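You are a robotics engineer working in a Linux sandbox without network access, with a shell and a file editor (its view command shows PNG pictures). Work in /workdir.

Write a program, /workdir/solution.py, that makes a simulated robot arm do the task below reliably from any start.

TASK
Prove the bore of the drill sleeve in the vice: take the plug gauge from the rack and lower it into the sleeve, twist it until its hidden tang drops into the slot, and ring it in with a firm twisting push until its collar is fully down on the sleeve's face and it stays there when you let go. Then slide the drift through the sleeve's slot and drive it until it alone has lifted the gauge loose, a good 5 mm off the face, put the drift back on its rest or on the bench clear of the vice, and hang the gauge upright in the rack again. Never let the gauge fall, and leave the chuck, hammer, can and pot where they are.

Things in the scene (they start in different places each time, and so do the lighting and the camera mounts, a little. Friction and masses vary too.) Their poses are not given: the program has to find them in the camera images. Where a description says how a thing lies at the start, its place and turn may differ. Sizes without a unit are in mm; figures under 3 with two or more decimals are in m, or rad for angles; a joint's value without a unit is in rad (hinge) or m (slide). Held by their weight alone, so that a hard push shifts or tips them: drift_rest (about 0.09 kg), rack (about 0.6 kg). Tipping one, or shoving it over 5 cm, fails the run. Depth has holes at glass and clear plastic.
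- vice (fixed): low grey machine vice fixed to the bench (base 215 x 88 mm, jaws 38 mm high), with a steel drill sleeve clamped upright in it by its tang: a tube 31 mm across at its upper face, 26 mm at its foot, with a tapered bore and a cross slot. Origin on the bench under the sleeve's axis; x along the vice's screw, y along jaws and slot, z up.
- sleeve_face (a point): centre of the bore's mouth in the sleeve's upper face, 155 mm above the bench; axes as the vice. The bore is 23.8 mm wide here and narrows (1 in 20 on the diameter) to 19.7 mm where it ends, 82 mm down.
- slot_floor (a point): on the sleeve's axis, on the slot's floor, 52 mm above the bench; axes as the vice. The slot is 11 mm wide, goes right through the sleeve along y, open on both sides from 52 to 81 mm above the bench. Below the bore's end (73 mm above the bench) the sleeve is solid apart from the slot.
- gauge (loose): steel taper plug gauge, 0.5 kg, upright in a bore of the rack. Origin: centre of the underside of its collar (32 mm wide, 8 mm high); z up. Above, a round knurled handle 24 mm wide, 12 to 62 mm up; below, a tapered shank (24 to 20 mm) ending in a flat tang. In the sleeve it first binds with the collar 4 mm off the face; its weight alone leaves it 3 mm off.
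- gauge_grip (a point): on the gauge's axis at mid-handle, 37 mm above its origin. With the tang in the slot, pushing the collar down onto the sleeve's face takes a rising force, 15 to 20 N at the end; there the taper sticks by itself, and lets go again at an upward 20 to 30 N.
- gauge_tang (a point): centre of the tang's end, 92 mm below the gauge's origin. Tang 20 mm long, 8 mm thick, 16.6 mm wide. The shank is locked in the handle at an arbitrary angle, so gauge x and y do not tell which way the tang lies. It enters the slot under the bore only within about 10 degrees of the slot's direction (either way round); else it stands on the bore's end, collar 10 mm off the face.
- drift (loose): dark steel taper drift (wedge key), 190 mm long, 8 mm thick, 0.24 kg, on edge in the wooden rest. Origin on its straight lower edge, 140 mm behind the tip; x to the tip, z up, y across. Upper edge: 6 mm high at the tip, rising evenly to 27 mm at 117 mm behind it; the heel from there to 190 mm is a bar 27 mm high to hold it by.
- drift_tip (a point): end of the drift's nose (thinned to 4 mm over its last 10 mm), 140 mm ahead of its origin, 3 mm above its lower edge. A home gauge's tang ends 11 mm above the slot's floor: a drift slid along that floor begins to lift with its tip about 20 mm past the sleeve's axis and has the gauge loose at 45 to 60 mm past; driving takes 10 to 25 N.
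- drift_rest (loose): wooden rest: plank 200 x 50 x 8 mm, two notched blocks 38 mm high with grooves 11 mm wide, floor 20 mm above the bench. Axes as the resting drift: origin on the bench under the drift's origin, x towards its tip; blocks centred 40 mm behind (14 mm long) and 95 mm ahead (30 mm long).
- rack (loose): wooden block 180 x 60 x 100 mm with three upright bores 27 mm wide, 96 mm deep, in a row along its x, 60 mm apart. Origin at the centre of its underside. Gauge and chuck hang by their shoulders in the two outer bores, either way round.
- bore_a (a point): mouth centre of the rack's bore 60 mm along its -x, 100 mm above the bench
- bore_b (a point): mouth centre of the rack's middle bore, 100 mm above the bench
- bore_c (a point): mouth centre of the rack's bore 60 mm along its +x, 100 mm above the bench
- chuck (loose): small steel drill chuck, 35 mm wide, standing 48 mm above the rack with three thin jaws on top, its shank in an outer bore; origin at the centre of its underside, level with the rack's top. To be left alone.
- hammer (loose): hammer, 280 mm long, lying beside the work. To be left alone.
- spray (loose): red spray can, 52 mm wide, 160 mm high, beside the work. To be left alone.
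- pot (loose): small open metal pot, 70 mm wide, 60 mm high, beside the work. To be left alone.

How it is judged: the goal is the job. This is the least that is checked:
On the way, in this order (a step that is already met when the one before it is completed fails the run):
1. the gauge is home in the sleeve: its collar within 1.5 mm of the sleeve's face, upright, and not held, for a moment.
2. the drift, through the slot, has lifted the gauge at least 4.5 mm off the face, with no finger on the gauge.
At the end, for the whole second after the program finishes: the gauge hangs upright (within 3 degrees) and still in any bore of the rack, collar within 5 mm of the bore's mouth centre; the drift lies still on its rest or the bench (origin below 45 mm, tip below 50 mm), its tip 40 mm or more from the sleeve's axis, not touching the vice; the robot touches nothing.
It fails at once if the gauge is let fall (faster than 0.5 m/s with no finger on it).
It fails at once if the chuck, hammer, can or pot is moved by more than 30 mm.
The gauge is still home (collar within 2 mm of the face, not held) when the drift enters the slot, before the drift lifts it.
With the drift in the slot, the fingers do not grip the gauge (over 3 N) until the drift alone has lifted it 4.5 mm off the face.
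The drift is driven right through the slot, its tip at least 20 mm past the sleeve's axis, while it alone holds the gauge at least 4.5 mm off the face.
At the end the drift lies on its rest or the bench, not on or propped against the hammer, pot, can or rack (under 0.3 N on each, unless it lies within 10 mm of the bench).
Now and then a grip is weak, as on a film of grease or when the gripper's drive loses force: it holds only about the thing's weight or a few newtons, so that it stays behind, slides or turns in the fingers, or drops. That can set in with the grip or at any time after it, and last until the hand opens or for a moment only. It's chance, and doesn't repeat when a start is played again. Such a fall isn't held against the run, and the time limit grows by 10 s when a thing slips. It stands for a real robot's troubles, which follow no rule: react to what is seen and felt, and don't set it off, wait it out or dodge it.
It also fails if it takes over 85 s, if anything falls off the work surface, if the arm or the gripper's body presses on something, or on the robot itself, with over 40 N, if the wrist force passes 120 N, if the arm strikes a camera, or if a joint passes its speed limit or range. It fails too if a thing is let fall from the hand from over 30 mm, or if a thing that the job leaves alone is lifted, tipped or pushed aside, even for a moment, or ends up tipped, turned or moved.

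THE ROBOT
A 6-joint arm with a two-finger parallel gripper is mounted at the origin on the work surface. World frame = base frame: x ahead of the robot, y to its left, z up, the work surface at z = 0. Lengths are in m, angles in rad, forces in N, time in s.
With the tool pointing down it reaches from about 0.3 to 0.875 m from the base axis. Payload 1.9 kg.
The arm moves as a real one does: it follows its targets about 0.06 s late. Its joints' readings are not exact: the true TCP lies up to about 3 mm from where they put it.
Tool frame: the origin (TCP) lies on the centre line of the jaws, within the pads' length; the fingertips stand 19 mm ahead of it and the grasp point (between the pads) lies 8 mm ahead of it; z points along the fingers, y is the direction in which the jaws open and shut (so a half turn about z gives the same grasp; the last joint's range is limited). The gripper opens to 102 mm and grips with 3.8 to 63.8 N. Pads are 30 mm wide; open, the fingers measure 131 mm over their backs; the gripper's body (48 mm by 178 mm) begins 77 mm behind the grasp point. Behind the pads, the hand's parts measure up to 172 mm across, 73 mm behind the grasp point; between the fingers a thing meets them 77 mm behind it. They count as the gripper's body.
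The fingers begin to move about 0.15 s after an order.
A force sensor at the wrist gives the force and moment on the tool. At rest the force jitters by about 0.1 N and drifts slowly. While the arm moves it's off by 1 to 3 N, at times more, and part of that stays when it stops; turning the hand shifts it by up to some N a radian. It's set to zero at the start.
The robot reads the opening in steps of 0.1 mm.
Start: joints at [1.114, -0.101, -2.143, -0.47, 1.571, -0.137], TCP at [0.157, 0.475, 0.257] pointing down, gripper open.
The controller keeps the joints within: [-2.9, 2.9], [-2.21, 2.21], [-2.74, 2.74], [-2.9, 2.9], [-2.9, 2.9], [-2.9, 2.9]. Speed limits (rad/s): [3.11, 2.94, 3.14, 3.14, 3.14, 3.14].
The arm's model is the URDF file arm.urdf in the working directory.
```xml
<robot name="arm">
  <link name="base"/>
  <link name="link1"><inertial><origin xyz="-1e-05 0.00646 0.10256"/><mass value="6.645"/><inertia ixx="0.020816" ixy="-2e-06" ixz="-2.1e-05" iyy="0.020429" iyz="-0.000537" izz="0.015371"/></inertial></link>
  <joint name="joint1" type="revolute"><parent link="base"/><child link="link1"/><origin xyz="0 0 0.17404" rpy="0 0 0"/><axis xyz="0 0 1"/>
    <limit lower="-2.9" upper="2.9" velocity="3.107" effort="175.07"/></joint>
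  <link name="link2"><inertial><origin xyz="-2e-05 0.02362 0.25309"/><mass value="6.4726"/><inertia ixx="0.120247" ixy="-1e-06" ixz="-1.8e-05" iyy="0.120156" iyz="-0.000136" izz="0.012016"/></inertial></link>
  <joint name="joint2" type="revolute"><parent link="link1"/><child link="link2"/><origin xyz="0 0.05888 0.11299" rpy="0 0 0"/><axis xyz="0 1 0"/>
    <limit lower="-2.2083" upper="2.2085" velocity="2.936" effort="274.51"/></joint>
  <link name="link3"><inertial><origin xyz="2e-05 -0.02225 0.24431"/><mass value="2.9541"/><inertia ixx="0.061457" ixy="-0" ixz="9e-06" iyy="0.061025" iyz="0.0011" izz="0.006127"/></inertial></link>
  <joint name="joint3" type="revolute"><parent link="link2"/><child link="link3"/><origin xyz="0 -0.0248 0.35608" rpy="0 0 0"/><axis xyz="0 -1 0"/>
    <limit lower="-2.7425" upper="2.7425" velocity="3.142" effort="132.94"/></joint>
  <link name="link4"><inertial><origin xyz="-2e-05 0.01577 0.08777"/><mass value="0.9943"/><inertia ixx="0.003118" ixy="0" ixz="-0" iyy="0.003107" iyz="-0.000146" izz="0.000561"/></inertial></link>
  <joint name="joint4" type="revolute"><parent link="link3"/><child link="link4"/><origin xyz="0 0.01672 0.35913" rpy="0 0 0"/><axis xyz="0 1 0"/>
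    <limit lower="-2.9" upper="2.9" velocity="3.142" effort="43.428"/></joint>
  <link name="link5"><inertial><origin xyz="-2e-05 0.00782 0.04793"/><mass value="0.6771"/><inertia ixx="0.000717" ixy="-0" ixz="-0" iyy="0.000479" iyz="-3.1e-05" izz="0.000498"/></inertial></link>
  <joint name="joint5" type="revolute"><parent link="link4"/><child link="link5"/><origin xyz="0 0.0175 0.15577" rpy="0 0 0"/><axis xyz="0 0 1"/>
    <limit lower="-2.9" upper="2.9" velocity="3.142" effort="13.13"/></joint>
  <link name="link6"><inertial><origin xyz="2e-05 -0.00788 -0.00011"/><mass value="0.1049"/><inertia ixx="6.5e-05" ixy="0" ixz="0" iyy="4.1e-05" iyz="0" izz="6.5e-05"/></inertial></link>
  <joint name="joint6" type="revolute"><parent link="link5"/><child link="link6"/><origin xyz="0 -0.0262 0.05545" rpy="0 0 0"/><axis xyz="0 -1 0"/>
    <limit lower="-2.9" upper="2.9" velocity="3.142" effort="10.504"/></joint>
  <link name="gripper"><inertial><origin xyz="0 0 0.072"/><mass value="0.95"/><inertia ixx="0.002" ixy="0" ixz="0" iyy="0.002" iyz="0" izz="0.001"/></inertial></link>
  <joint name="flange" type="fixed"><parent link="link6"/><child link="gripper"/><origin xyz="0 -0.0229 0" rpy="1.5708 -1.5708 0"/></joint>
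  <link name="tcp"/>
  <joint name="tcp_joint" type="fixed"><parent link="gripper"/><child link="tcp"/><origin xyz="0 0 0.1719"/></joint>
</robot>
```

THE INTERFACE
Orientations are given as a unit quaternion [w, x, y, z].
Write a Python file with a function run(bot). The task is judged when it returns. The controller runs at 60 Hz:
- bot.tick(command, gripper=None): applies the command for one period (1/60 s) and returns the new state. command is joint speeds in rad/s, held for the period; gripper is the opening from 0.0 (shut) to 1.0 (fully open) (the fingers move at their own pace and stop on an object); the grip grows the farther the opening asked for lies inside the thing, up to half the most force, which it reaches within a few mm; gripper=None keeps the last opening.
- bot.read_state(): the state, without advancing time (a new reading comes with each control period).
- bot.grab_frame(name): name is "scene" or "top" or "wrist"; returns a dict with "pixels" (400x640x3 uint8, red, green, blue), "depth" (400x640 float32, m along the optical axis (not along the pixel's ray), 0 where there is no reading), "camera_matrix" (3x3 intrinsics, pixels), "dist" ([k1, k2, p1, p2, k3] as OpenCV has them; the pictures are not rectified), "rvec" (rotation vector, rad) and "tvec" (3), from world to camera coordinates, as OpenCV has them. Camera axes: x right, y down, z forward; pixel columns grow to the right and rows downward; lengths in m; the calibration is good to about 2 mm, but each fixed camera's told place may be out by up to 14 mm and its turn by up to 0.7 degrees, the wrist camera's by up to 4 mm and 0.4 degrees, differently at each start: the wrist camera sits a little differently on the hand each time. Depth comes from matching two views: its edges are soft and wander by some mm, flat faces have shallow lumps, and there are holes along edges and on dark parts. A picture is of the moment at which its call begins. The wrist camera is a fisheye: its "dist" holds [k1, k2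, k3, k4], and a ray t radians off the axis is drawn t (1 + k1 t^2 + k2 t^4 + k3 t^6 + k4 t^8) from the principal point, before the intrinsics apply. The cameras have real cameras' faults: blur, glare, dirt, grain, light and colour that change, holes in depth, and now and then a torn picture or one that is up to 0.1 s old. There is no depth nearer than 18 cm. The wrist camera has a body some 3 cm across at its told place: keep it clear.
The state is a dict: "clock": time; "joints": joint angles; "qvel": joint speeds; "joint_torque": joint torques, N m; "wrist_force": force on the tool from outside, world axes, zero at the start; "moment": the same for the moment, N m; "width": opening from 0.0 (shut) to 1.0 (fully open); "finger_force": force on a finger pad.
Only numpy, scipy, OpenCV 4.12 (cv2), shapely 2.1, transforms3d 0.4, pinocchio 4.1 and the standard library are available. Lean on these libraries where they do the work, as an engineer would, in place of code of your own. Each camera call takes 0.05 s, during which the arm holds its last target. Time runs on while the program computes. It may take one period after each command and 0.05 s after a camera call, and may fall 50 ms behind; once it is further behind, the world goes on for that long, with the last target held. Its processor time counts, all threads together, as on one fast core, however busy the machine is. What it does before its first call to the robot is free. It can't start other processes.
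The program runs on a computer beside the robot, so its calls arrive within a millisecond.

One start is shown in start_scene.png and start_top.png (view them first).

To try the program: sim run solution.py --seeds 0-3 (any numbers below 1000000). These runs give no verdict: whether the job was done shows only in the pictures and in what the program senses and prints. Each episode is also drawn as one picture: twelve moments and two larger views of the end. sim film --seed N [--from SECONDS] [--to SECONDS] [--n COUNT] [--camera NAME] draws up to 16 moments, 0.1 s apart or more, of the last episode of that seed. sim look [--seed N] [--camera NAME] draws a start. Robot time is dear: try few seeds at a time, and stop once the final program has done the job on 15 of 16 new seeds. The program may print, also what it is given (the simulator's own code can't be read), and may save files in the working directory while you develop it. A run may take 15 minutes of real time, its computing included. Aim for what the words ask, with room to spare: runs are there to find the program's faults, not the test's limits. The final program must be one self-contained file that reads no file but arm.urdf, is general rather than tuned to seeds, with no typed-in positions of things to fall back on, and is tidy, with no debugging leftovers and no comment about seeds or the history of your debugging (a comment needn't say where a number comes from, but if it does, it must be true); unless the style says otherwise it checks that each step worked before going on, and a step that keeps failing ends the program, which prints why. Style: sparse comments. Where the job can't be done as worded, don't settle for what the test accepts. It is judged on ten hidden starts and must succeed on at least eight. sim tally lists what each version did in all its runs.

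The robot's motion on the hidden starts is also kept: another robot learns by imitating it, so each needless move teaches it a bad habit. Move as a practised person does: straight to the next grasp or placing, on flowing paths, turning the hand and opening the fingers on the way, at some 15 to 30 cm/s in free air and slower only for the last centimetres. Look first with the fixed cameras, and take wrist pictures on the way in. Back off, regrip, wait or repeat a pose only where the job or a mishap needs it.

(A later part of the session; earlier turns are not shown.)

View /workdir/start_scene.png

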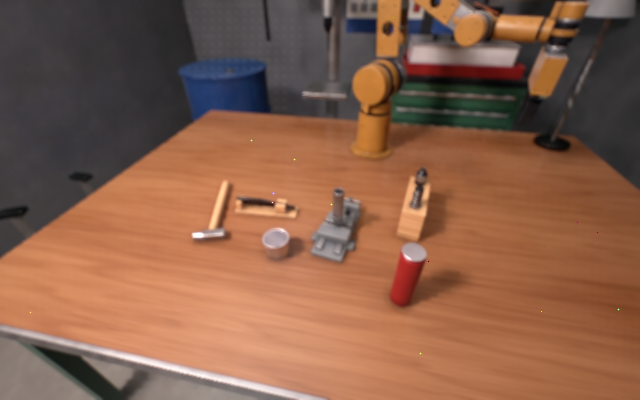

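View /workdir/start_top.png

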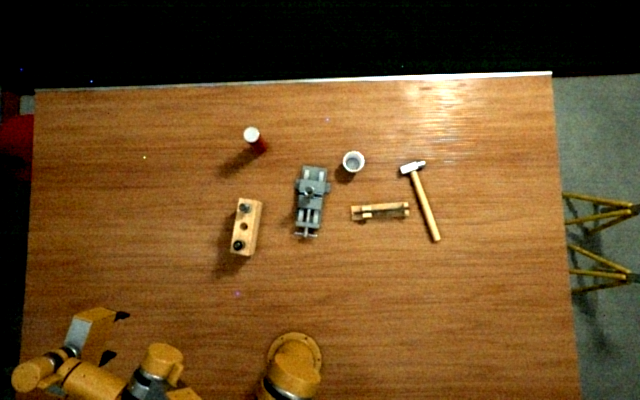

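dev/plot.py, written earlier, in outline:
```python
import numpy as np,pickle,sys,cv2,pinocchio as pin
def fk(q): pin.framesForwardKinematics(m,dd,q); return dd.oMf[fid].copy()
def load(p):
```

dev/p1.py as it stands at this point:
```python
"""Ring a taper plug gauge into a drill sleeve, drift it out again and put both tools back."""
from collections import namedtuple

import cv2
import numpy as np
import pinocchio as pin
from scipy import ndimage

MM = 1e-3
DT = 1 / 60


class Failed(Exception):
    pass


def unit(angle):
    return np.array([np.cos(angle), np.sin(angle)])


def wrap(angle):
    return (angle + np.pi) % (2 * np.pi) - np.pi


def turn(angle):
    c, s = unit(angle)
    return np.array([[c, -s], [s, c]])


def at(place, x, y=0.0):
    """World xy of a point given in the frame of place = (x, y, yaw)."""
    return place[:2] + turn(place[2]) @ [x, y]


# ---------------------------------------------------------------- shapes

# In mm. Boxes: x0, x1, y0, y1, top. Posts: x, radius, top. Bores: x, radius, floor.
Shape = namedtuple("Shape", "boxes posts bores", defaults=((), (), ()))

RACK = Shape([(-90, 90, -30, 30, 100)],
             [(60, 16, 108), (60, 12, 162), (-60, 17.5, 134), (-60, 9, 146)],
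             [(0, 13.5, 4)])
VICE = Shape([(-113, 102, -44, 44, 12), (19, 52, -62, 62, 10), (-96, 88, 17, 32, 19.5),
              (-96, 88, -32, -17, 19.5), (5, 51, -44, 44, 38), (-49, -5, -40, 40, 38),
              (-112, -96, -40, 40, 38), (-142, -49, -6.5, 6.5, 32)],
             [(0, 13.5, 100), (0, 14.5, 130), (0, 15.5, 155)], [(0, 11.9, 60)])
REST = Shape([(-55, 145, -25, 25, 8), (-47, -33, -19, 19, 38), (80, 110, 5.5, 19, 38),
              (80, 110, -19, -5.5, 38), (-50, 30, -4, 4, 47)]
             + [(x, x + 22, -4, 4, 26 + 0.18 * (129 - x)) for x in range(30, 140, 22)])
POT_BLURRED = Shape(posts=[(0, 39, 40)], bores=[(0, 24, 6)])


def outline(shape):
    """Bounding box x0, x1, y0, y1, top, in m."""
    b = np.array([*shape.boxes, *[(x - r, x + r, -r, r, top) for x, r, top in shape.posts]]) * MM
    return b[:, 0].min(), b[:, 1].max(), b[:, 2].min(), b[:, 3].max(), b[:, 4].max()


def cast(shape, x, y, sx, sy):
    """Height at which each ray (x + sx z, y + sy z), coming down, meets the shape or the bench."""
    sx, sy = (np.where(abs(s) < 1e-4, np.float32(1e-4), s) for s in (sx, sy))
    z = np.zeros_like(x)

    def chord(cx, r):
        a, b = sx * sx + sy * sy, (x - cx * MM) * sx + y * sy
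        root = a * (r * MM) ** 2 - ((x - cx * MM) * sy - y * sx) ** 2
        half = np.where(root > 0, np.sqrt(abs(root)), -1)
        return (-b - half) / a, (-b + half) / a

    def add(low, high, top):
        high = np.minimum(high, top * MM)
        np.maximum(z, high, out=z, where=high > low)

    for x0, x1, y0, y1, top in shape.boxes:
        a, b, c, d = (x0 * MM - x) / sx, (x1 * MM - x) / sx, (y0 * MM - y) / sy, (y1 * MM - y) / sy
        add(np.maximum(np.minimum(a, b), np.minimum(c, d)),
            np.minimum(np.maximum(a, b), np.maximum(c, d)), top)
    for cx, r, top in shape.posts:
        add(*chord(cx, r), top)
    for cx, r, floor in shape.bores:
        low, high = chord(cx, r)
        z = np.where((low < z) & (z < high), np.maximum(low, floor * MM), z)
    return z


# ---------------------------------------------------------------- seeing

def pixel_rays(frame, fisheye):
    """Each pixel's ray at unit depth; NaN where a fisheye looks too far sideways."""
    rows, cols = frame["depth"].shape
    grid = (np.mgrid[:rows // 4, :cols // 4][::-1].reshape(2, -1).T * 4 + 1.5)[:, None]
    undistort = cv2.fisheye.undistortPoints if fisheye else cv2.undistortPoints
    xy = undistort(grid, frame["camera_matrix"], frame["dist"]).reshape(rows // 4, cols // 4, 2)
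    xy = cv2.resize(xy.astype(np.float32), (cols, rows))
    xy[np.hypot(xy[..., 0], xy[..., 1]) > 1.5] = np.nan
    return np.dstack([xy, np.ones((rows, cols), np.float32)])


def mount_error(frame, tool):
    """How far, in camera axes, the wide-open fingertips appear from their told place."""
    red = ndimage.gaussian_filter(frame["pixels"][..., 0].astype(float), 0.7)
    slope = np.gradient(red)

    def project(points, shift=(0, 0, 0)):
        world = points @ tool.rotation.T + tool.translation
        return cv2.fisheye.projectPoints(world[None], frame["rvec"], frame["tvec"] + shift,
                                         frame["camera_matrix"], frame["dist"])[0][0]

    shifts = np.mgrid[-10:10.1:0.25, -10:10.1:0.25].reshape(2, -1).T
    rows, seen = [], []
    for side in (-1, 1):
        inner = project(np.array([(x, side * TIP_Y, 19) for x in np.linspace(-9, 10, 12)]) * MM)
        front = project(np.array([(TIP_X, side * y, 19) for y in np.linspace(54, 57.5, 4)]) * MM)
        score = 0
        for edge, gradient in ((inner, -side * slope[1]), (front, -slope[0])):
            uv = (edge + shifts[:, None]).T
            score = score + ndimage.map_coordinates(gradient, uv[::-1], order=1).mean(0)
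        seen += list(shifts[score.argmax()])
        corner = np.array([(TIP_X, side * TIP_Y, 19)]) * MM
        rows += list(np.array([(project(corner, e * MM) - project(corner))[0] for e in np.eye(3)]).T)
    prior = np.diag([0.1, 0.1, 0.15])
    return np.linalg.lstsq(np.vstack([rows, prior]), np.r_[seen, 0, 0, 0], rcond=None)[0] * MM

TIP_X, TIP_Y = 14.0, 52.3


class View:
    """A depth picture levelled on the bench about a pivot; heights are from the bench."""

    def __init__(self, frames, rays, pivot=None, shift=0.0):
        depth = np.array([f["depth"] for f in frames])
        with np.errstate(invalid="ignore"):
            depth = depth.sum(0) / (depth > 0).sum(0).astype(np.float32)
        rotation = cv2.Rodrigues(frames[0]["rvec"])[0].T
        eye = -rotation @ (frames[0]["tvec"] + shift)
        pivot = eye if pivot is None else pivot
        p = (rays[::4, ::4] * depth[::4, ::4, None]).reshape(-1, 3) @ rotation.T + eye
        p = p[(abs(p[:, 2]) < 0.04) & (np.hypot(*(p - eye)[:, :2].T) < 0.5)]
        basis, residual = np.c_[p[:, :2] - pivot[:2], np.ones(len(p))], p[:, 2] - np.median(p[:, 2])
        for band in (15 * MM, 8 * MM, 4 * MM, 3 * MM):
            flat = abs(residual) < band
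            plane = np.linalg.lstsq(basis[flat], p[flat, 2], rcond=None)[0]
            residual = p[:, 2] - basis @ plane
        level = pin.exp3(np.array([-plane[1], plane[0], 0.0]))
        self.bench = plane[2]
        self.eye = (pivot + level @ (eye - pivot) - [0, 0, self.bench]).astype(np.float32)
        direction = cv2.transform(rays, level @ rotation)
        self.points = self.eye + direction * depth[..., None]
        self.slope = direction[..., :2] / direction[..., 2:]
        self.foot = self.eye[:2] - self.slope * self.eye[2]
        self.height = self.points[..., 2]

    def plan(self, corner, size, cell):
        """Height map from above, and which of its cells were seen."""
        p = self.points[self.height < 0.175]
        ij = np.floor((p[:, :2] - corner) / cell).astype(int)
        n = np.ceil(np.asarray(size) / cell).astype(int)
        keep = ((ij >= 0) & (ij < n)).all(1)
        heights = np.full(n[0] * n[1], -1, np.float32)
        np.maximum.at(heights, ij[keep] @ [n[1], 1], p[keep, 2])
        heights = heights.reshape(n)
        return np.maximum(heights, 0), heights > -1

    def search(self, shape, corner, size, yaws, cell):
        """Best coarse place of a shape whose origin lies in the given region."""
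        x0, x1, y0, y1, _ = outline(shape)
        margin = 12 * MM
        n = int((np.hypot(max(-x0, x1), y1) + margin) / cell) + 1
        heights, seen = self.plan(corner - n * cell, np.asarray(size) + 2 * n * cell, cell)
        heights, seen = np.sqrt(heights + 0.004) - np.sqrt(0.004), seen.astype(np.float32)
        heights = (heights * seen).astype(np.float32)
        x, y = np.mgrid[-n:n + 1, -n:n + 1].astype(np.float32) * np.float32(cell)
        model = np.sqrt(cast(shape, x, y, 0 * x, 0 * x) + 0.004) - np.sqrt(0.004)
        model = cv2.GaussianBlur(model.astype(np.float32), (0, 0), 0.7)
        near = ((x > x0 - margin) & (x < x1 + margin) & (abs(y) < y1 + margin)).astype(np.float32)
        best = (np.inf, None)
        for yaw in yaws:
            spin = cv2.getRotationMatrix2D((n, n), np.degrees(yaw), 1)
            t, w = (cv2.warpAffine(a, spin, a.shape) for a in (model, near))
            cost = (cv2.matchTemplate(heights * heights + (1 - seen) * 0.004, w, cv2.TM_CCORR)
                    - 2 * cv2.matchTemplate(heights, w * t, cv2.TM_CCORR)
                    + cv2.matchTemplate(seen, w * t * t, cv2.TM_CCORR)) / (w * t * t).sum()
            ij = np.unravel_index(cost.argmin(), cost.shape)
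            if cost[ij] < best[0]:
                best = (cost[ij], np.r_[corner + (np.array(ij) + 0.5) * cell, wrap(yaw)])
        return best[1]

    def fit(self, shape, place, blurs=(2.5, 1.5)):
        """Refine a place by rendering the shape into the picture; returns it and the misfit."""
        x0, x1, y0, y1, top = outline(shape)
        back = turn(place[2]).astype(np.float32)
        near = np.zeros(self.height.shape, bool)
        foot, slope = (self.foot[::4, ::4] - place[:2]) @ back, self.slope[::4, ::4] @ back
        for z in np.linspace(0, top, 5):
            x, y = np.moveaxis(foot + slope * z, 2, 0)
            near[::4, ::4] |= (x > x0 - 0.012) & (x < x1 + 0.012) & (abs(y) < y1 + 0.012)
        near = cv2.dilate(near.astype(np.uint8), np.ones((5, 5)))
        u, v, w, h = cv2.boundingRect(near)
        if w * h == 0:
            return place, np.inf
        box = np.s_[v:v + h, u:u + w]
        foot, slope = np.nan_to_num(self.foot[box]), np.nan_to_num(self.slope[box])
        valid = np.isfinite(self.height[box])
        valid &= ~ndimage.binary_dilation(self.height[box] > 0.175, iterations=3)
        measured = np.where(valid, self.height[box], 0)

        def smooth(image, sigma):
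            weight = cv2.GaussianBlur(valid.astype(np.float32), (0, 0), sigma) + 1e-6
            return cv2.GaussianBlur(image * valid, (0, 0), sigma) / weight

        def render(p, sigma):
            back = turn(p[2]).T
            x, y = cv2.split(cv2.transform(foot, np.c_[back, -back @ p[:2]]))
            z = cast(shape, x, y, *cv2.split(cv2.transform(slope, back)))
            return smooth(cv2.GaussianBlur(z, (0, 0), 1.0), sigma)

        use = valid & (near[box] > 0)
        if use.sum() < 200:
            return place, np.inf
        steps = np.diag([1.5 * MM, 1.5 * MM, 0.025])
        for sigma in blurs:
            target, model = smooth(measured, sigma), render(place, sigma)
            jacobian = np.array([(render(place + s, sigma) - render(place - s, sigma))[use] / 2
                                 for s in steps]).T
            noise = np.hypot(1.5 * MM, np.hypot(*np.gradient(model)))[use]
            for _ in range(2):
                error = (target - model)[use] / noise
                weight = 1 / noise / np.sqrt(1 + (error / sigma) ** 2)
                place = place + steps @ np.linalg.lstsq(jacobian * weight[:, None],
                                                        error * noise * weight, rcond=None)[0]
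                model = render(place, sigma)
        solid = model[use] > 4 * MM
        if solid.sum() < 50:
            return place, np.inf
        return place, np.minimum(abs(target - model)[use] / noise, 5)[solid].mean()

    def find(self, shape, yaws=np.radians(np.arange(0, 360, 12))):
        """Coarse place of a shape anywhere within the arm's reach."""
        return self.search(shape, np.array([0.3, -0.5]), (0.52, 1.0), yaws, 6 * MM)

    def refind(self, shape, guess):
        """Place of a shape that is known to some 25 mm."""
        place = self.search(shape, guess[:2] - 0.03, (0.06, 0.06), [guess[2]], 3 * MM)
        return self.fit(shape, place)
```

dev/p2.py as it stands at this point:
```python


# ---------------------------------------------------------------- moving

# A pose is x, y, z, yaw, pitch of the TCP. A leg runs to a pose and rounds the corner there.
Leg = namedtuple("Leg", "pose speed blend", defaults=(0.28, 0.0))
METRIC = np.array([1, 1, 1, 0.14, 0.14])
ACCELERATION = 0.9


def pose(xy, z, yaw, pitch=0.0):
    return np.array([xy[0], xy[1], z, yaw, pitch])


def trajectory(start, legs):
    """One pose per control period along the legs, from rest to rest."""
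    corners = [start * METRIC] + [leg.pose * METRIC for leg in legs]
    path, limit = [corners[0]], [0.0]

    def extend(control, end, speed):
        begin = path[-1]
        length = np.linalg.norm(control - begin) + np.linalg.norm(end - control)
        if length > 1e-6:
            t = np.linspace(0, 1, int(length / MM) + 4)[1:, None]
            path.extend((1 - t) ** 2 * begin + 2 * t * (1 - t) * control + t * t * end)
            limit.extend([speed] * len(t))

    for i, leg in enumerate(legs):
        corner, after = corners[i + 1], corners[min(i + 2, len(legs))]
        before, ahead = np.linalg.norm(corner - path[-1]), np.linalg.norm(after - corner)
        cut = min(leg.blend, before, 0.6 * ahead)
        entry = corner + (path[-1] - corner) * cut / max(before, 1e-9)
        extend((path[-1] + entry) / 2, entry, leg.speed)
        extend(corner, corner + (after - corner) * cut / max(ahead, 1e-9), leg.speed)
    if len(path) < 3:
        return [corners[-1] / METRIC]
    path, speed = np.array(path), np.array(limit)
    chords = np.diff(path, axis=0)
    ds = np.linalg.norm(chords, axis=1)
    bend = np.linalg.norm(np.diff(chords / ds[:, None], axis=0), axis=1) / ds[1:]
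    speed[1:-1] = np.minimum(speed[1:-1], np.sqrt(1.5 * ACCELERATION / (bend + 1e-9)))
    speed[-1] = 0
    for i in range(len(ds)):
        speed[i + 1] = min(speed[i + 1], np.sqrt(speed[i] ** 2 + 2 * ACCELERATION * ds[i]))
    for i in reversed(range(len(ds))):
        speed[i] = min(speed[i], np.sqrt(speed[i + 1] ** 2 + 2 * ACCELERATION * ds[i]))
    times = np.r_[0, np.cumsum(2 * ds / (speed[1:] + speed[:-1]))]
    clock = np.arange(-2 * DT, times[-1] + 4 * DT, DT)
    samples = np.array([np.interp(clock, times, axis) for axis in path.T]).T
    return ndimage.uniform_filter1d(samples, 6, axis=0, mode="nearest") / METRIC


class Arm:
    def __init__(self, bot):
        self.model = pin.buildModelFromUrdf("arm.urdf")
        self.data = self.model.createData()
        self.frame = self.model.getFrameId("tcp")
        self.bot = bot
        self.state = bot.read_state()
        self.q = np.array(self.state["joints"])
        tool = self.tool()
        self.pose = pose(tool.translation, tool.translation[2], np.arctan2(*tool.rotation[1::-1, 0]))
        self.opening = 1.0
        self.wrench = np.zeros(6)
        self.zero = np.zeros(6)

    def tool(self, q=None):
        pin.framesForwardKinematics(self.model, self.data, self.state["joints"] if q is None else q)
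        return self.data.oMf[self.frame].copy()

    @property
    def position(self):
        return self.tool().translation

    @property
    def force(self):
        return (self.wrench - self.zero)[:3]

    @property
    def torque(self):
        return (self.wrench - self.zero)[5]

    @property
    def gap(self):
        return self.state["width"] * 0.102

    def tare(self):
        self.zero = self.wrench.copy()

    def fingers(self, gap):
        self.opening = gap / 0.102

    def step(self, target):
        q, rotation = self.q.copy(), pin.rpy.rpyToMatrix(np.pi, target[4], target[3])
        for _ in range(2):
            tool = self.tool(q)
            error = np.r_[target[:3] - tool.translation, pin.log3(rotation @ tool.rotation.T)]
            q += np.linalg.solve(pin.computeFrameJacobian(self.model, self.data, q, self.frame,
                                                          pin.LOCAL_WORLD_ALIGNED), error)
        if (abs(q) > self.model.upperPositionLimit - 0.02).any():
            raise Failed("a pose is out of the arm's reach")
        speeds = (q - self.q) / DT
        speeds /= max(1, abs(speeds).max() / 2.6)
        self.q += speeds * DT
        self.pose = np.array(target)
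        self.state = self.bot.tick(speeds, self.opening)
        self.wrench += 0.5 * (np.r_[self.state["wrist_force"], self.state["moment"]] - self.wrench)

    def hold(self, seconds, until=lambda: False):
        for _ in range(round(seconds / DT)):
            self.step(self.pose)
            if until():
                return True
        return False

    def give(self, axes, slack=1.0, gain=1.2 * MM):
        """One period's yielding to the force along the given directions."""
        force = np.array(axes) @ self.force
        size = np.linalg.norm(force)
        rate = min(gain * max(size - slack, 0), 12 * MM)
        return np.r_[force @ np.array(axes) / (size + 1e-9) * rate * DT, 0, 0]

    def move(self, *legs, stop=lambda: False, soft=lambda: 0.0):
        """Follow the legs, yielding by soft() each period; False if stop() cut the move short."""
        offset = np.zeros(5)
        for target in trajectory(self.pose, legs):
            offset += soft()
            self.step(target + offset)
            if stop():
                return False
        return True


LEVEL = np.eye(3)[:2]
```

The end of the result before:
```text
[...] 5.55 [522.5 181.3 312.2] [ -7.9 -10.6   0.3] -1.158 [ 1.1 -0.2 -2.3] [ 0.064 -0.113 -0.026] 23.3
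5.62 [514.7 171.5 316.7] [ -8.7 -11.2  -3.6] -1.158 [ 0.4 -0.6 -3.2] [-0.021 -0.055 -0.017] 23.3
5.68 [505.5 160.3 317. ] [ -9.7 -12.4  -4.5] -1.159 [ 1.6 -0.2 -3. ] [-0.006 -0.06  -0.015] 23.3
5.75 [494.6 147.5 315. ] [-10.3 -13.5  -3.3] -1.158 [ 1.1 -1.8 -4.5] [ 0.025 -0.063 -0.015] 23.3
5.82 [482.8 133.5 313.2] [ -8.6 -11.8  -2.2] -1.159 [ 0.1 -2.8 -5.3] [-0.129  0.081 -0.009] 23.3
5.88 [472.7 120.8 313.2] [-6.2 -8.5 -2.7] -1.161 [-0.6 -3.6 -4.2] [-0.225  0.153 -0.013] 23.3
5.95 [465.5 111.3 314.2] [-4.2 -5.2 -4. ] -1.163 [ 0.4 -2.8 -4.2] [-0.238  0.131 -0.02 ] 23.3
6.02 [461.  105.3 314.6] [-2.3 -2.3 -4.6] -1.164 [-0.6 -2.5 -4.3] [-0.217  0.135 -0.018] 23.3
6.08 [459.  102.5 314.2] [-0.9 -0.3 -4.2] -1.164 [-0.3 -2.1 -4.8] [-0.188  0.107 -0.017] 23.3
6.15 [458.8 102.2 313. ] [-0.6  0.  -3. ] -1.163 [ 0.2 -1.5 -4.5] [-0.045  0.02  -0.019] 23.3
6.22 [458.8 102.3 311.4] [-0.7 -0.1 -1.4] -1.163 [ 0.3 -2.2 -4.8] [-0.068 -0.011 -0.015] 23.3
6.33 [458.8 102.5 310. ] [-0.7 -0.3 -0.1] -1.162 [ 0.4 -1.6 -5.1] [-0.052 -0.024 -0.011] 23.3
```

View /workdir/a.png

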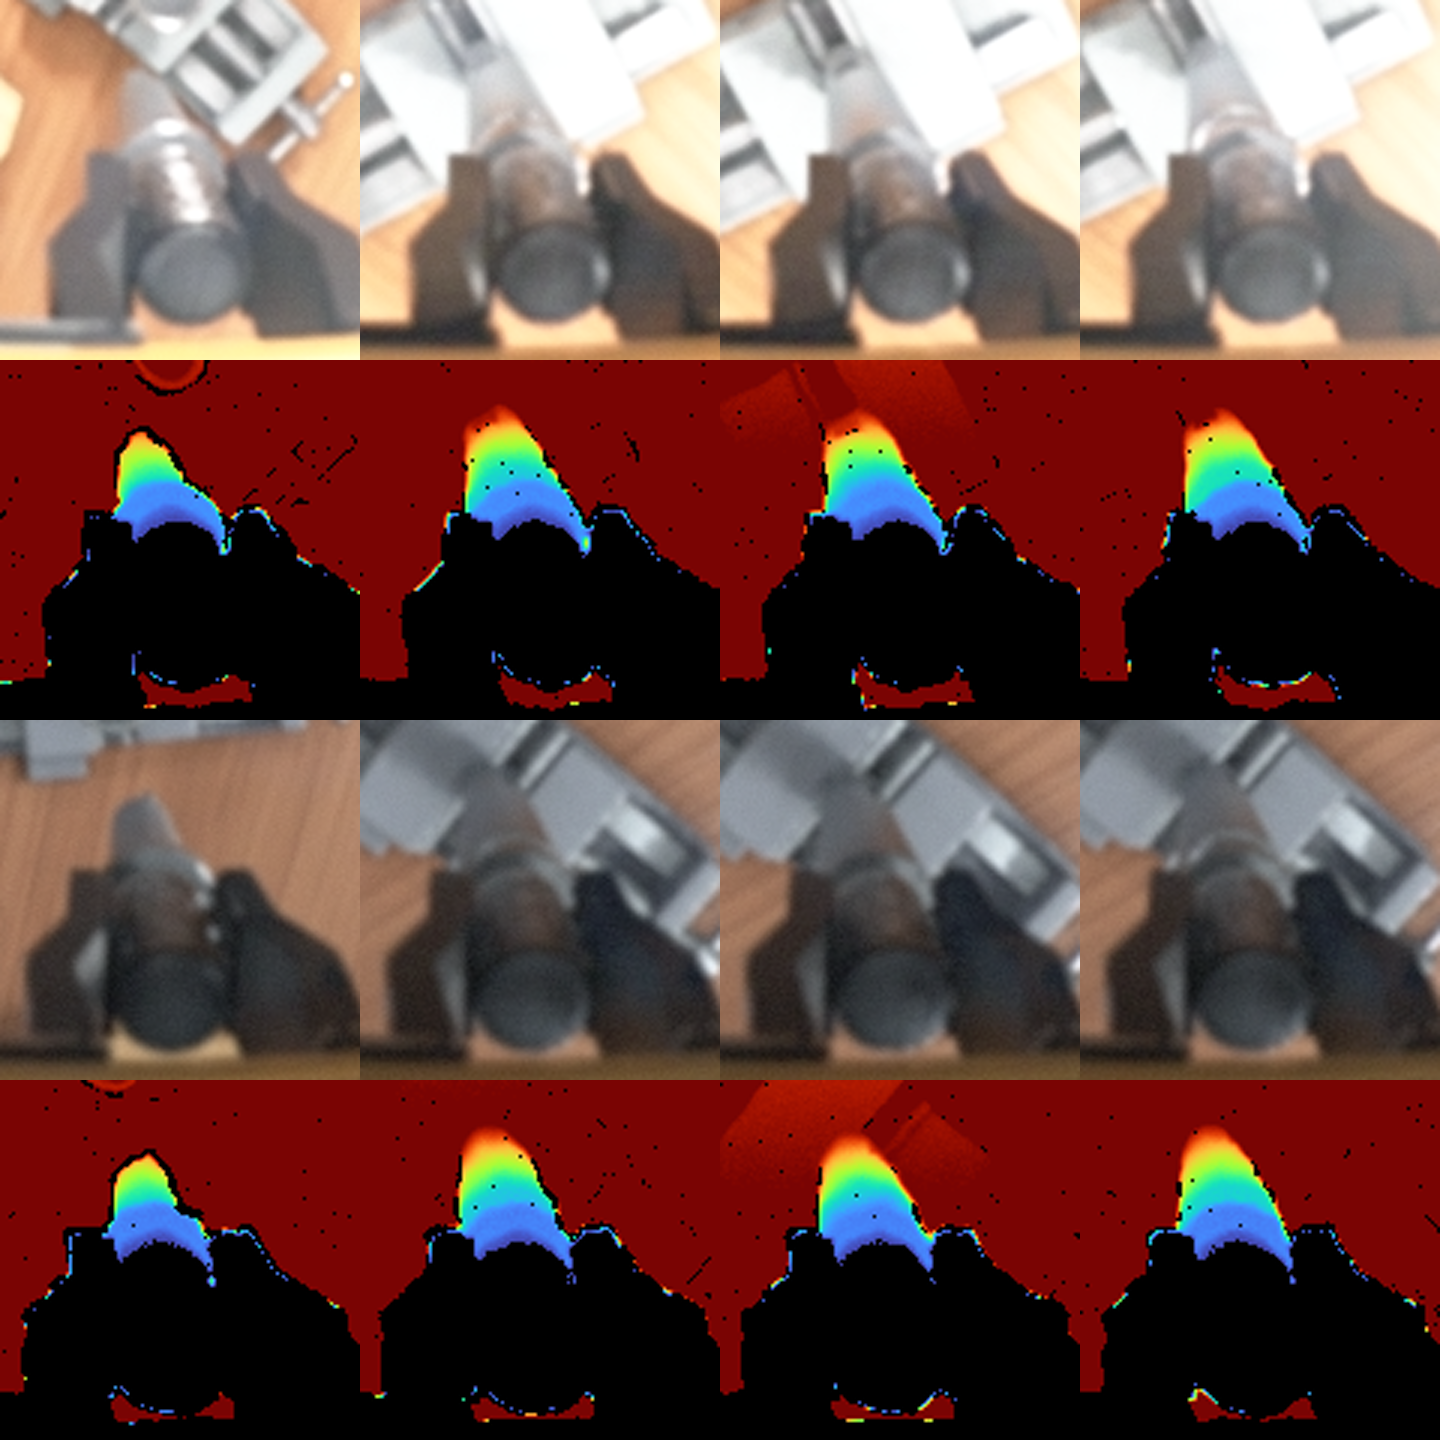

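```bash
cd /workdir; cat > dev/a3.py <<'E'
from plot import *
from p1 import *
T=[]
for p in sys.argv[1:]:
    D=load(p); W=[(s,f) for n,s,f in D['F'] if n=='wrist']; sh=mount_error(W[0][1],fk(W[0][0]['joints'])); rays=pixel_rays(W[0][1],True); row=[]
    for s,f in W[2:6]:
        tcp=fk(s['joints']).translation; v=View([f],rays,tcp,sh); P=v.points[np.isfinite(v.height)]
        r=np.hypot(*(P[:,:2]-tcp[:2]).T); z=P[:,2]+v.bench-tcp[2]; m=(r<.022)&(z>-.15)&(z<0)
        im=np.full((600,300,3),255,np.uint8)
        for y in range(0,600,40): cv2.line(im,(0,y),(300,y),(200,)*3)
        for a,b in zip(r[m],z[m]): cv2.circle(im,(int(a*12000),int(-b*4000)),1,(0,0,0),-1)
        row.append(im); zz=z[m&(r>.0125)&(r<.0165)]
        if len(zz)>10:
            c=zz[(abs(zz[:,None]-zz)<.001).sum(1).argmax()]; c=zz[abs(zz-c)<.0015].mean()
            print('%.1f'%s['clock'],'tcp %.1f'%((tcp[2]-v.bench)*1e3),'collar top in hand %.1f abs %.1f'%(c*1e3,(c+tcp[2]-v.bench)*1e3),(abs(zz-c)<.0015).sum())
    T+=row[:4]
cv2.imwrite('a.png',np.hstack(T[:6]+T[-2:]))
E
python3 dev/a3.py data/r1799216896.586.pkl data/r1799216897.178.pkl data/r1799216706.876.pkl
```

View /workdir/a.png

```text
6.2 tcp 309.6 collar top in hand -36.3 abs 273.3 142
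10.8 tcp 206.9 collar top in hand -36.3 abs 170.6 178
12.8 tcp 197.9 collar top in hand -36.2 abs 161.7 138
18.9 tcp 213.8 collar top in hand -36.5 abs 177.3 138
6.8 tcp 308.7 collar top in hand -32.5 abs 276.3 118
10.5 tcp 203.5 collar top in hand -32.5 abs 171.0 124
13.0 tcp 194.3 collar top in hand -32.4 abs 161.9 128
19.1 tcp 207.3 collar top in hand -32.4 abs 174.9 127
6.2 tcp 308.7 collar top in hand -32.7 abs 276.0 146
17.2 tcp 160.4 collar top in hand -122.6 abs 37.8 58
```

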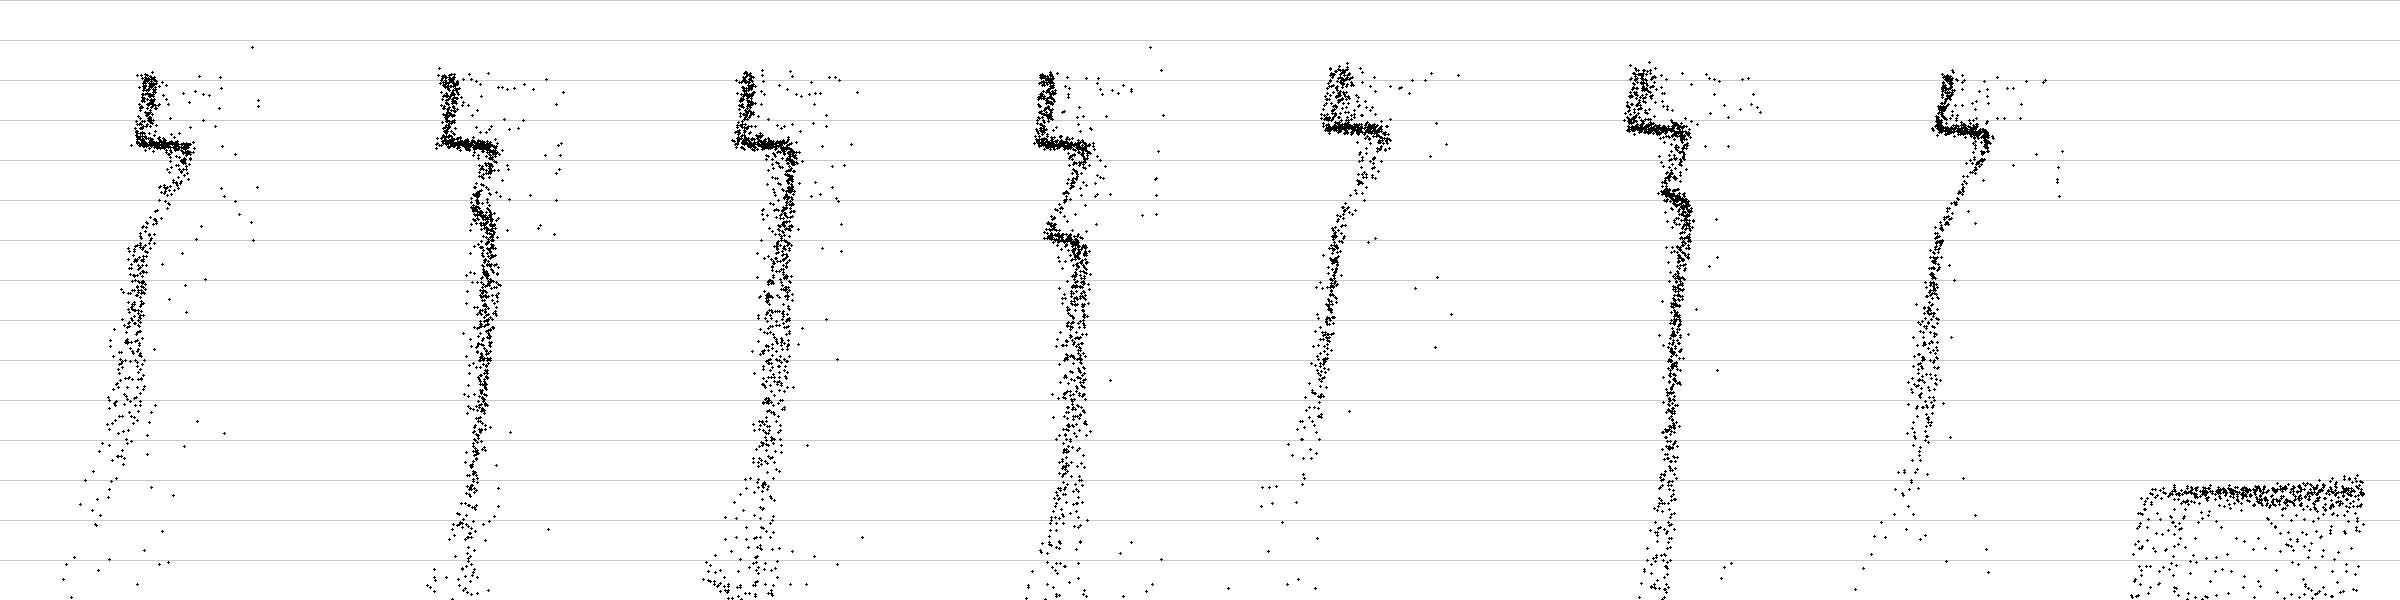

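```bash
cd /workdir; cat >> dev/p1.py <<'E'

    def collar(self, xy, low, high):
        """Height of the underside of the gauge's collar near xy, from its top ledge; or None."""
        p = self.points[(self.height > low + COLLAR_LEDGE) & (self.height < high + COLLAR_LEDGE)]
        z = p[abs(np.hypot(*(p[:, :2] - xy).T) - 14.5 * MM) < 2.5 * MM, 2]
        if len(z) < 30:
            return None
        ledge = z[(abs(z[:, None] - z) < MM).sum(1).argmax()]
        z = z[abs(z - ledge) < 1.5 * MM]
        return z.mean() - COLLAR_LEDGE if len(z) > 30 else None
E
sed -i 's/^TIP_X, TIP_Y = 14.0, 52.3/TIP_X, TIP_Y = 14.0, 52.3\nCOLLAR_LEDGE = 7 * MM/' dev/p1.py
sed -i 's/def give(self, axes, slack=1.0, gain=1.2 \* MM)/def give(self, axes, slack=1.5, gain=0.5 * MM)/' dev/p2.py
cat > dev/p3.py <<'E'


# ---------------------------------------------------------------- the job

RACK_TOP, FACE, SLOT_FLOOR, GROOVE_FLOOR = 0.100, 0.155, 0.052, 0.020
SHANK = 0.092
HANDLE, DRIFT = 0.024, 0.008
GAUGE_HOLD = 0.037
DRIFT_HOLD = 0.015, 0.023
CARRY = 0.322
LIFT = 7.5 * MM
TRIES = 3


class Job:
    def __init__(self, bot):
        self.arm = Arm(bot)
        self.bot = bot

    def say(self, *a): print('%.2f'%self.arm.state['clock'],*[np.round(np.array(x)*1e3,1) if not isinstance(x,(str,bool,type(None))) else x for x in a])

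    def survey(self):
        frames = [self.bot.grab_frame("top") for _ in range(2)]
        wrist = self.bot.grab_frame("wrist")
        self.wrist_rays = pixel_rays(wrist, True)
        self.mount = mount_error(wrist, self.arm.tool())
        top = View(frames, pixel_rays(frames[0], False))
        self.rack = self.either_way(top, top.fit(RACK, top.find(RACK))[0])[0]
        self.vice = top.fit(VICE, top.find(VICE))[0]
        self.rest = top.fit(REST, top.find(REST))[0]
        self.pot = top.find(POT_BLURRED, [0])[:2] - self.vice[:2]
        self.yaw = np.arctan2(self.vice[1], self.vice[0]) - 1.3

    @staticmethod
    def either_way(view, rack):
        return min((view.fit(RACK, rack + [0, 0, flip], (1.2,)) for flip in (0, np.pi)),
                   key=lambda fit: fit[1])

    def look(self, settle=0.08):
        self.arm.hold(settle)
        return View([self.bot.grab_frame("wrist")], self.wrist_rays, self.arm.position, self.mount)

    def locate(self, name, shape, guess):
        for _ in range(TRIES):
            view = self.look()
            place, misfit = view.refind(shape, guess)
            self.say(name, place, misfit, view.bench)
            if misfit < 0.9:
                return place, view
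        raise Failed(f"the wrist camera cannot make out the {name}")

    def facing(self, direction):
        """The yaw for this direction that the last joint can reach."""
        return self.yaw + 1.3 + wrap(direction - self.yaw - 1.3)

    def grip(self, width):
        arm = self.arm
        for _ in range(TRIES):
            arm.fingers(0)
            if arm.hold(0.7, lambda: arm.state["finger_force"] > 25):
                arm.hold(0.04)
                return abs(arm.gap - width) < 2.5 * MM
            self.say('weak', arm.gap, arm.state['finger_force'])
            self.release(width)
        return False

    def release(self, width):
        self.arm.fingers(width + 0.02)
        self.arm.hold(0.7, lambda: self.arm.gap > width + 0.012)

    def take_gauge(self, xy, seat, route, onward):
        """Come by the route, draw the gauge from its seat and carry it to the onward pose."""
        arm = self.arm
        for _ in range(TRIES):
            arm.fingers(HANDLE + 0.02)
            arm.move(*route, Leg(pose(xy, seat + GAUGE_HOLD + 0.012, self.yaw), 0.18),
                     Leg(pose(xy, seat + GAUGE_HOLD, self.yaw), 0.06))
            arm.tare()
            gripped = self.grip(HANDLE)
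            self.say('grip', arm.position - [*xy, seat], arm.gap, arm.force)
            if gripped and arm.move(Leg(pose(xy, seat + GAUGE_HOLD + 0.012, self.yaw), 0.06),
                                    Leg(pose(xy, CARRY + 0.005, self.yaw), 0.22, 0.025), Leg(onward),
                                    stop=lambda: arm.gap < HANDLE - 0.004):
                return
            self.say('lost', arm.position - [*xy, seat])
            self.release(HANDLE)
            if np.linalg.norm(arm.position[:2] - xy) > 0.005:
                raise Failed("the gauge slipped out of the fingers")
            route = [Leg(pose(xy, max(arm.pose[2], seat + 0.095), self.yaw))]
        raise Failed("the gauge will not come with the fingers")

    def lower_gauge(self, xy, mouth, stop_at):
        """Feed the shank into a bore until it bears; mouth is the TCP's height with the collar on it."""
        arm = self.arm
        for aim in [xy] + [xy + 2 * MM * unit(a * np.pi / 3) for a in (0, 3, 1, 4, 2, 5)]:
            def leg(above, speed, blend=0.0):
                return Leg(pose(aim, mouth + above, self.yaw), speed, blend)

            inside = lambda: arm.pose[2] < mouth + SHANK + 0.004
            arm.move(leg(SHANK + 0.014, 0.2, 0.008), leg(SHANK + 0.005, 0.08), leg(SHANK - 0.024, 0.055),
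                     leg(stop_at + 0.012, 0.11), leg(stop_at + 0.004, 0.04), leg(-0.008, 0.018),
                     stop=lambda: (inside() and arm.force[2] > 7) or arm.gap < HANDLE - 0.004,
                     soft=lambda: arm.give(LEVEL, 2) if inside() else 0.0)
            self.say('down', arm.position - [*xy, mouth], arm.force, arm.gap)
            if arm.position[2] < mouth + 0.05:
                return
            if arm.gap < HANDLE - 0.004:
                raise Failed("the gauge slipped out of the fingers")
            arm.move(Leg(arm.pose + [0, 0, 0.008, 0, 0], 0.08))
        raise Failed("the gauge will not enter the bore")

    def gauge_to_sleeve(self):
        arm = self.arm
        arm.fingers(HANDLE + 0.02)
        arm.move(Leg(pose(at(self.rack, 0.06) - 0.035 * unit(self.yaw), 0.235, self.yaw)))
        self.rack, view = self.locate("rack", RACK, self.rack)
        self.bore, self.bore_height = at(self.rack, 0.06), RACK_TOP + view.bench
        self.take_gauge(self.bore, self.bore_height, [Leg(pose(self.bore, 0.2, self.yaw), 0.2, 0.018)],
                        pose(self.vice[:2] - 0.04 * unit(self.yaw), CARRY, self.yaw))
        self.vice, view = self.locate("vice", VICE, self.vice)
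        self.sleeve, self.bench = self.vice[:2], view.bench
        height = arm.position[2] - view.bench
        collar = view.collar(arm.position[:2], height - 0.085, height - 0.03)
        self.hang = GAUGE_HOLD if collar is None else height - collar
        self.say('hang', self.hang, collar, arm.force)
        arm.tare()
        self.lower_gauge(self.sleeve, FACE + self.bench + self.hang, 0.010)

    def wring(self):
        """Twist under light load until the tang drops, then push home, still twisting."""
        arm = self.arm
        home, end = FACE + self.bench + self.hang, arm.pose[3] + 3.5
        sense, rate, firm = 1, 0.0, 0
        for _ in range(round(8 / DT)):
            off, push = arm.position[2] - home, arm.force[2]
            sunk = off < 8 * MM
            if sense * arm.torque < -0.26:
                sense, rate = -sense, 0.0
            rate += np.clip(sense * (0.35 if sunk or push < 3 else 1.0) - rate, -0.15, 0.08)
            sink = np.clip(((35 if sunk else 10) - push) * 0.55 * MM, -0.01, 0.016)
            arm.step(arm.pose + arm.give(LEVEL) + np.array([0, 0, -sink, rate, 0]) * DT)
            firm = firm + 1 if push > 26 and off < 2.5 * MM else 0
            if firm > 6 or off < -5 * MM or arm.pose[3] > end:
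                break
        self.say('wring', arm.position - [*self.sleeve, home], arm.force, arm.torque, arm.pose[3]-self.yaw)

    def ring_in(self):
        arm = self.arm
        for _ in range(TRIES + 1):
            self.wring()
            self.release(HANDLE)
            collar = self.look(0.05).collar(self.sleeve, FACE - 0.006, FACE + 0.016)
            self.say('collar', collar)
            if collar is not None and collar < FACE + 1.5 * MM:
                return
            seat = self.bench + (FACE + 0.004 if collar is None else collar)
            arm.move(Leg(pose(self.sleeve, seat + GAUGE_HOLD, self.yaw)))
            arm.hold(0.1)
            arm.tare()
            arm.zero[2] -= 4.9
            if not self.grip(HANDLE):
                raise Failed("the gauge cannot be gripped in the sleeve")
            self.hang = arm.position[2] - seat
        raise Failed("the gauge will not stay home in the sleeve")

    def plan_lane(self):
        """The drift's way through the slot, and the tilt that keeps its heel above the pot."""
        self.lane = self.vice[2] + np.pi / 2
        if np.cos(self.lane - self.rest[2]) < 0:
            self.lane += np.pi
        behind, aside = -self.pot @ turn(self.lane)
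        rim = behind - 0.038
        self.tilt = np.arctan2(0.014, rim + 0.008) if abs(aside) < 0.068 and 0 < rim < 0.225 else 0.0
        self.say('lane', behind, aside, self.tilt)

    def in_slot(self, past, above=0.0):
        """Hand pose with the drift's tip this far past the sleeve's axis and above the floor."""
        back, up = turn(-self.tilt) @ [self.hold[0] - 0.14, self.hold[1]]
        tip = SLOT_FLOOR + self.bench + above - max(past - 0.013, 0) * np.tan(self.tilt)
        return pose(self.sleeve + (past + back) * unit(self.lane), tip + up,
                    self.facing(self.lane + np.pi), -self.tilt)

    def take_drift(self, route):
        arm = self.arm
        yaw = self.facing(self.rest[2] + np.pi)
        arm.move(*route, Leg(pose(at(self.rest, 0.08), 0.16, yaw)))
        arm.fingers(DRIFT + 0.02)
        self.rest, view = self.locate("drift", REST, self.rest)
        xy, yaw = at(self.rest, DRIFT_HOLD[0]), self.facing(self.rest[2] + np.pi)
        floor = GROOVE_FLOOR + view.bench
        arm.move(Leg(pose(xy, 0.098, yaw), 0.25, 0.022), Leg(pose(xy, floor + DRIFT_HOLD[1] + 0.012, yaw), 0.18),
                 Leg(pose(xy, floor + DRIFT_HOLD[1], yaw), 0.06))
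        arm.tare()
        gripped = self.grip(DRIFT)
        self.hold = (arm.position[:2] - self.rest[:2]) @ unit(self.rest[2]), arm.position[2] - floor
        self.over_rest = pose(xy, arm.position[2], yaw)
        self.say('grip', self.hold, (arm.position[:2]-xy)@turn(self.rest[2]), arm.gap, arm.force)
        return gripped

    def drive_drift(self):
        arm = self.arm
        lost = lambda: arm.gap < DRIFT - 0.003
        arm.move(Leg(self.over_rest + [0, 0, 0.068, 0, 0], 0.2, 0.03), Leg(self.in_slot(-0.06, 0.026), 0.25, 0.02),
                 Leg(self.in_slot(-0.036, 0.003), 0.12, 0.005), Leg(self.in_slot(-0.024, 0.0015), 0.06), stop=lost)
        if lost():
            raise Failed("the drift slipped out of the fingers")
        self.bot.grab_frame('scene');self.bot.grab_frame('scene');self.bot.grab_frame('top');self.bot.grab_frame('wrist')
        self.say('enter', arm.position - self.in_slot(-0.024)[:3], arm.force)
        arm.tare()
        across = [[*unit(self.lane + np.pi / 2), 0], [0, 0, 1]]
        depth = (LIFT + 5 * MM - 0.0213 * np.tan(self.tilt)) / 0.18 - 8.3 * MM
        tip = lambda: (arm.position - self.in_slot(0)[:3])[:2] @ unit(self.lane)
        push = lambda: -arm.force[:2] @ unit(self.lane)
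        ok = arm.move(Leg(self.in_slot(-0.004, 0.0015), 0.035), Leg(self.in_slot(0.013), 0.045),
                 Leg(self.in_slot(depth), 0.035), soft=lambda: arm.give(across, 2.5),
                 stop=lambda: push() > (8 if tip() < 0 else 45))
        self.say('driven', ok, tip(), arm.position - self.in_slot(depth)[:3], arm.force)
        self.bot.grab_frame('scene');self.bot.grab_frame('scene');self.bot.grab_frame('top');self.bot.grab_frame('wrist')
        return ok

    def return_drift(self):
        arm = self.arm
        above = lambda height: self.over_rest + [0, 0, height, 0, 0]
        tip = (arm.position - self.in_slot(0)[:3])[:2] @ unit(self.lane)
        out = [Leg(self.in_slot(0.013, 0.0005), 0.08)] if tip > 0.015 else []
        arm.move(*out, Leg(self.in_slot(-0.028, 0.002), 0.15, 0.008), Leg(self.in_slot(-0.06, 0.026), 0.25, 0.02),
                 Leg(above(0.068), 0.28, 0.03), Leg(above(0.026), 0.18), Leg(above(0.004), 0.06), Leg(above(-0.003), 0.025),
                 stop=lambda: arm.pose[2] < above(0.024)[2] and arm.force[2] > 4.5)
        self.say('rest', arm.position - self.over_rest[:3], arm.force, arm.gap)
        self.release(DRIFT + 0.004)

    def drift_out(self):
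        arm = self.arm
        self.plan_lane()
        away = unit(np.arctan2(*(at(self.rest, 0.08) - self.sleeve)[::-1]))
        yaw = 0.8 * arm.pose[3] + 0.2 * self.facing(self.rest[2] + np.pi)
        route = [Leg(pose(self.sleeve, 0.26, arm.pose[3]), 0.22, 0.018),
                 Leg(pose(self.sleeve + 0.05 * away, 0.256, yaw), 0.28, 0.03)]
        for _ in range(TRIES):
            gripped = self.take_drift(route)
            done = gripped and self.drive_drift()
            if gripped:
                self.return_drift()
            route = [Leg(self.over_rest + [0, 0, 0.06, 0, 0], 0.25, 0.025)]
            if done:
                return route + [Leg(pose(self.sleeve + 0.055 * away, 0.256, self.yaw), 0.28, 0.03)]
        raise Failed("the drift does not lift the gauge")

    def gauge_to_rack(self, route):
        arm = self.arm
        self.take_gauge(self.sleeve, FACE + self.bench + 0.002,
                        route + [Leg(pose(self.sleeve, 0.26, self.yaw), 0.28, 0.018)],
                        pose(self.bore, CARRY - 0.01, self.yaw))
        arm.tare()
        self.lower_gauge(self.bore, self.bore_height + GAUGE_HOLD, 0.0)
        self.release(HANDLE)
        self.say('collar', self.look(0.05).collar(self.bore, RACK_TOP - 0.004, RACK_TOP + 0.04))
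        arm.move(Leg(pose(self.bore, 0.21, self.yaw), 0.2))


def run(bot):
    job = Job(bot)
    try:
        job.survey()
        job.gauge_to_sleeve()
        job.ring_in()
        job.gauge_to_rack(job.drift_out())
        print("done")
    except Failed as why:
        print("stopped:", why)
E
cat dev/p1.py dev/p2.py dev/p3.py dev/log.py > dev/x.py; sim run dev/x.py --seeds 0-3 | tee out.txt
```

```text
seed 0: ran (33.11 s, 0.23 s of it while the program computed)
  peaks (forces smoothed over 0.04 s; joint_speed as a share of its limit): {'wrist_N': 31.51, 'joint_speed': 0.42}
  printed:
    2.83 rack [ 590.4  175.2 2838.2] 499.8 1.2
    4.17 grip [ 0.6  0.2 37.9] 23.3 [-653.9  -79.1 -907.5]
    6.07 vice [ 462.3   65.8 -344.6] 501.6 1.8
    6.07 hang 38.2 283.9 [ -261.6   147.8 -4543. ]
    8.24 down [0.4 0.1 9. ] [-10660.9  -1562.7  11285.8] 23.4
    11.16 wring [-0.5 -0.2 -1.1] [-15663.6  -1960.   28834.3] -180.9 2264.8
    11.44 collar 154.8
    11.44 lane 164.3 355.3 0.0
    14.16 drift [ 637.3 -308.1 1699.2] 432.3 0.7
    15.57 grip [14.6 23.9] [-0.4 -0.5] 7.9 [  91.   -33.4 -863.2]
    17.79 enter [0.8 0.1 2.6] [ -418.4   424.6 -2032.5]
    20.48 driven True 61.3 [ 0.8 -0.1 -0.3] [ -821.5 -2998.3 -2849.8]
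    23.89 rest [ 0.7 -0.5 -0.1] [-693.4  450.5 4857.1] 7.9
    27.09 grip [ 0.3 -0.5 37.8] 23.4 [-16899.6  -1317.3  13017.5]
    30.79 down [1.3 0.1 3.3] [-2159.4  -984.1  7145.9] 23.3
    31.07 collar 100.0
    done
    LOG data/r1799217323.423.pkl
seed 1: ran (31.33 s, 0.17 s of it while the program computed)
  peaks (forces smoothed over 0.04 s; joint_speed as a share of its limit): {'wrist_N': 26.3, 'joint_speed': 0.32}
  printed:
    3.02 rack [548.7 209.8 -31.7] 373.2 1.5
    4.37 grip [ 0.6  0.1 37.8] 23.4 [ -242.3  -373.9 -1221.2]
    6.58 vice [668.1 -35.9 308.7] 521.4 1.7
    6.58 hang 37.6 283.2 [ -123.8  -486.  -4512.2]
    8.72 down [-0.1  0.   9.6] [-10325.4   -556.9   9356.6] 23.4
    11.07 wring [-1.2 -0.1 -0.5] [-9156.   1211.5 27823.5] 109.5 1204.0
    11.35 collar 155.0
    11.35 lane 176.3 4.0 95.4
    13.42 drift [ 504.9 -270.2 1592.5] 454.3 1.6
    14.83 grip [14.5 24.1] [-0.5 -0.7] 7.9 [   36.8  -705.  -1394.7]
    16.75 enter [0.4 0.2 2.9] [ -131.6   279.1 -1942.7]
    19.12 driven True 49.6 [ 0.6 -0.   0.1] [  655.4 -3691.7 -3938. ]
    22.13 rest [ 0.8 -0.5 -0. ] [-363.3  236.1 4606.4] 7.9
    24.93 grip [-0.1 -0.6 37.9] 23.4 [-21599.6    855.   15028.3]
    29.02 down [1.1 0.2 3.2] [-2927.9 -2003.2  7588.2] 23.3
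    29.30 collar 100.3
    done
    LOG data/r1799217320.483.pkl
seed 2: ran (31.0 s, 0.2 s of it while the program computed)
  peaks (forces smoothed over 0.04 s; joint_speed as a share of its limit): {'wrist_N': 29.48, 'joint_speed': 0.32}
  printed:
    3.15 rack [580.7 221.  -10.5] 310.3 0.5
    4.48 grip [ 0.6  0.1 37.9] 23.3 [  427.6   -23.9 -1228.4]
    6.72 vice [ 592.4  -21.5 -292. ] 449.4 0.7
    6.72 hang 37.2 285.3 [  831.8  -179.4 -5149.3]
    8.77 down [ 0.1 -0.  10.3] [-9359.1  -957.   8240.4] 23.4
    10.57 wring [-0.8 -0.1  0.5] [-10101.2   1520.4  26272. ] 165.4 516.5
    10.85 collar 155.5
    10.85 lane 117.3 146.9 0.0
    13.03 drift [ 442.6 -344.4  950.2] 379.1 0.9
    14.47 grip [14.8 24.1] [-0.2 -0.9] 7.9 [ -623.8     7.5 -1921.3]
    16.10 enter [ 0.1 -0.5  1.5] [ -552.9   751.4 -2411.2]
    18.78 driven True 61.1 [ 0.7 -0.2  0.1] [-1194.1 -3221.3 -2484.3]
    21.65 rest [ 0.4 -0.4 -0. ] [-1634.4   497.5  4609.1] 7.9
    24.73 grip [ 0.  -0.6 37.8] 23.4 [-18048.1    509.8  12340.7]
    28.68 down [1.3 0.3 6.3] [-3988.6 -1846.4  8875.7] 23.3
    28.97 collar 100.5
    done
    LOG data/r1799217326.261.pkl
seed 3: ran (33.37 s, 0.07 s of it while the program computed)
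  peaks (forces smoothed over 0.04 s; joint_speed as a share of its limit): {'wrist_N': 31.38, 'joint_speed': 0.49}
  printed:
    2.79 rack [  611.    235.5 -2869.1] 345.1 0.9
    4.14 grip [ 0.6  0.2 37.9] 23.3 [ -424.8   -46.3 -1039.2]
    6.36 vice [509.6 -21.9  50.5] 505.4 1.1
    6.36 hang 44.7 277.8 [ -226.8   -35.4 -4790.1]
    8.41 down [-0.4  0.3 10. ] [-9041.8   531.8  7432.6] 23.3
    12.22 wring [-0.7 -0.7  0.3] [-16300.4   1162.4  30027.4] -162.5 3045.7
    12.51 collar 155.4
    12.51 lane 239.3 205.1 0.0
    15.39 drift [ 571.8 -368.  1396.2] 402.8 0.7
    16.81 grip [14.6 23.9] [-0.4 -0.6] 7.9 [  -34.3  -114.9 -1411.3]
    18.43 enter [ 0.8 -0.3  2.3] [  -46.    759.4 -2203.8]
    21.11 driven True 60.9 [ 0.7 -0.2  0.1] [  -55.8 -3219.2 -2946.7]
    23.96 rest [ 0.4 -0.4 -0. ] [-485.2  578.8 4543.3] 7.9
    26.98 grip [ 0.1 -0.6 37.9] 23.4 [-19723.9   1062.9  14769.4]
    31.06 down [1.1 0.3 3. ] [-2896.1 -1603.1  7920.3] 23.3
    31.34 collar 100.4
    done
    LOG data/r1799217330.448.pkl
seed 0 drawn, picture: /workdir/pics/film_43_0.png
seed 1 drawn, picture: /workdir/pics/film_43_1.png
seed 2 drawn, picture: /workdir/pics/film_43_2.png
seed 3 drawn, picture: /workdir/pics/film_43_3.png
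4 run
```

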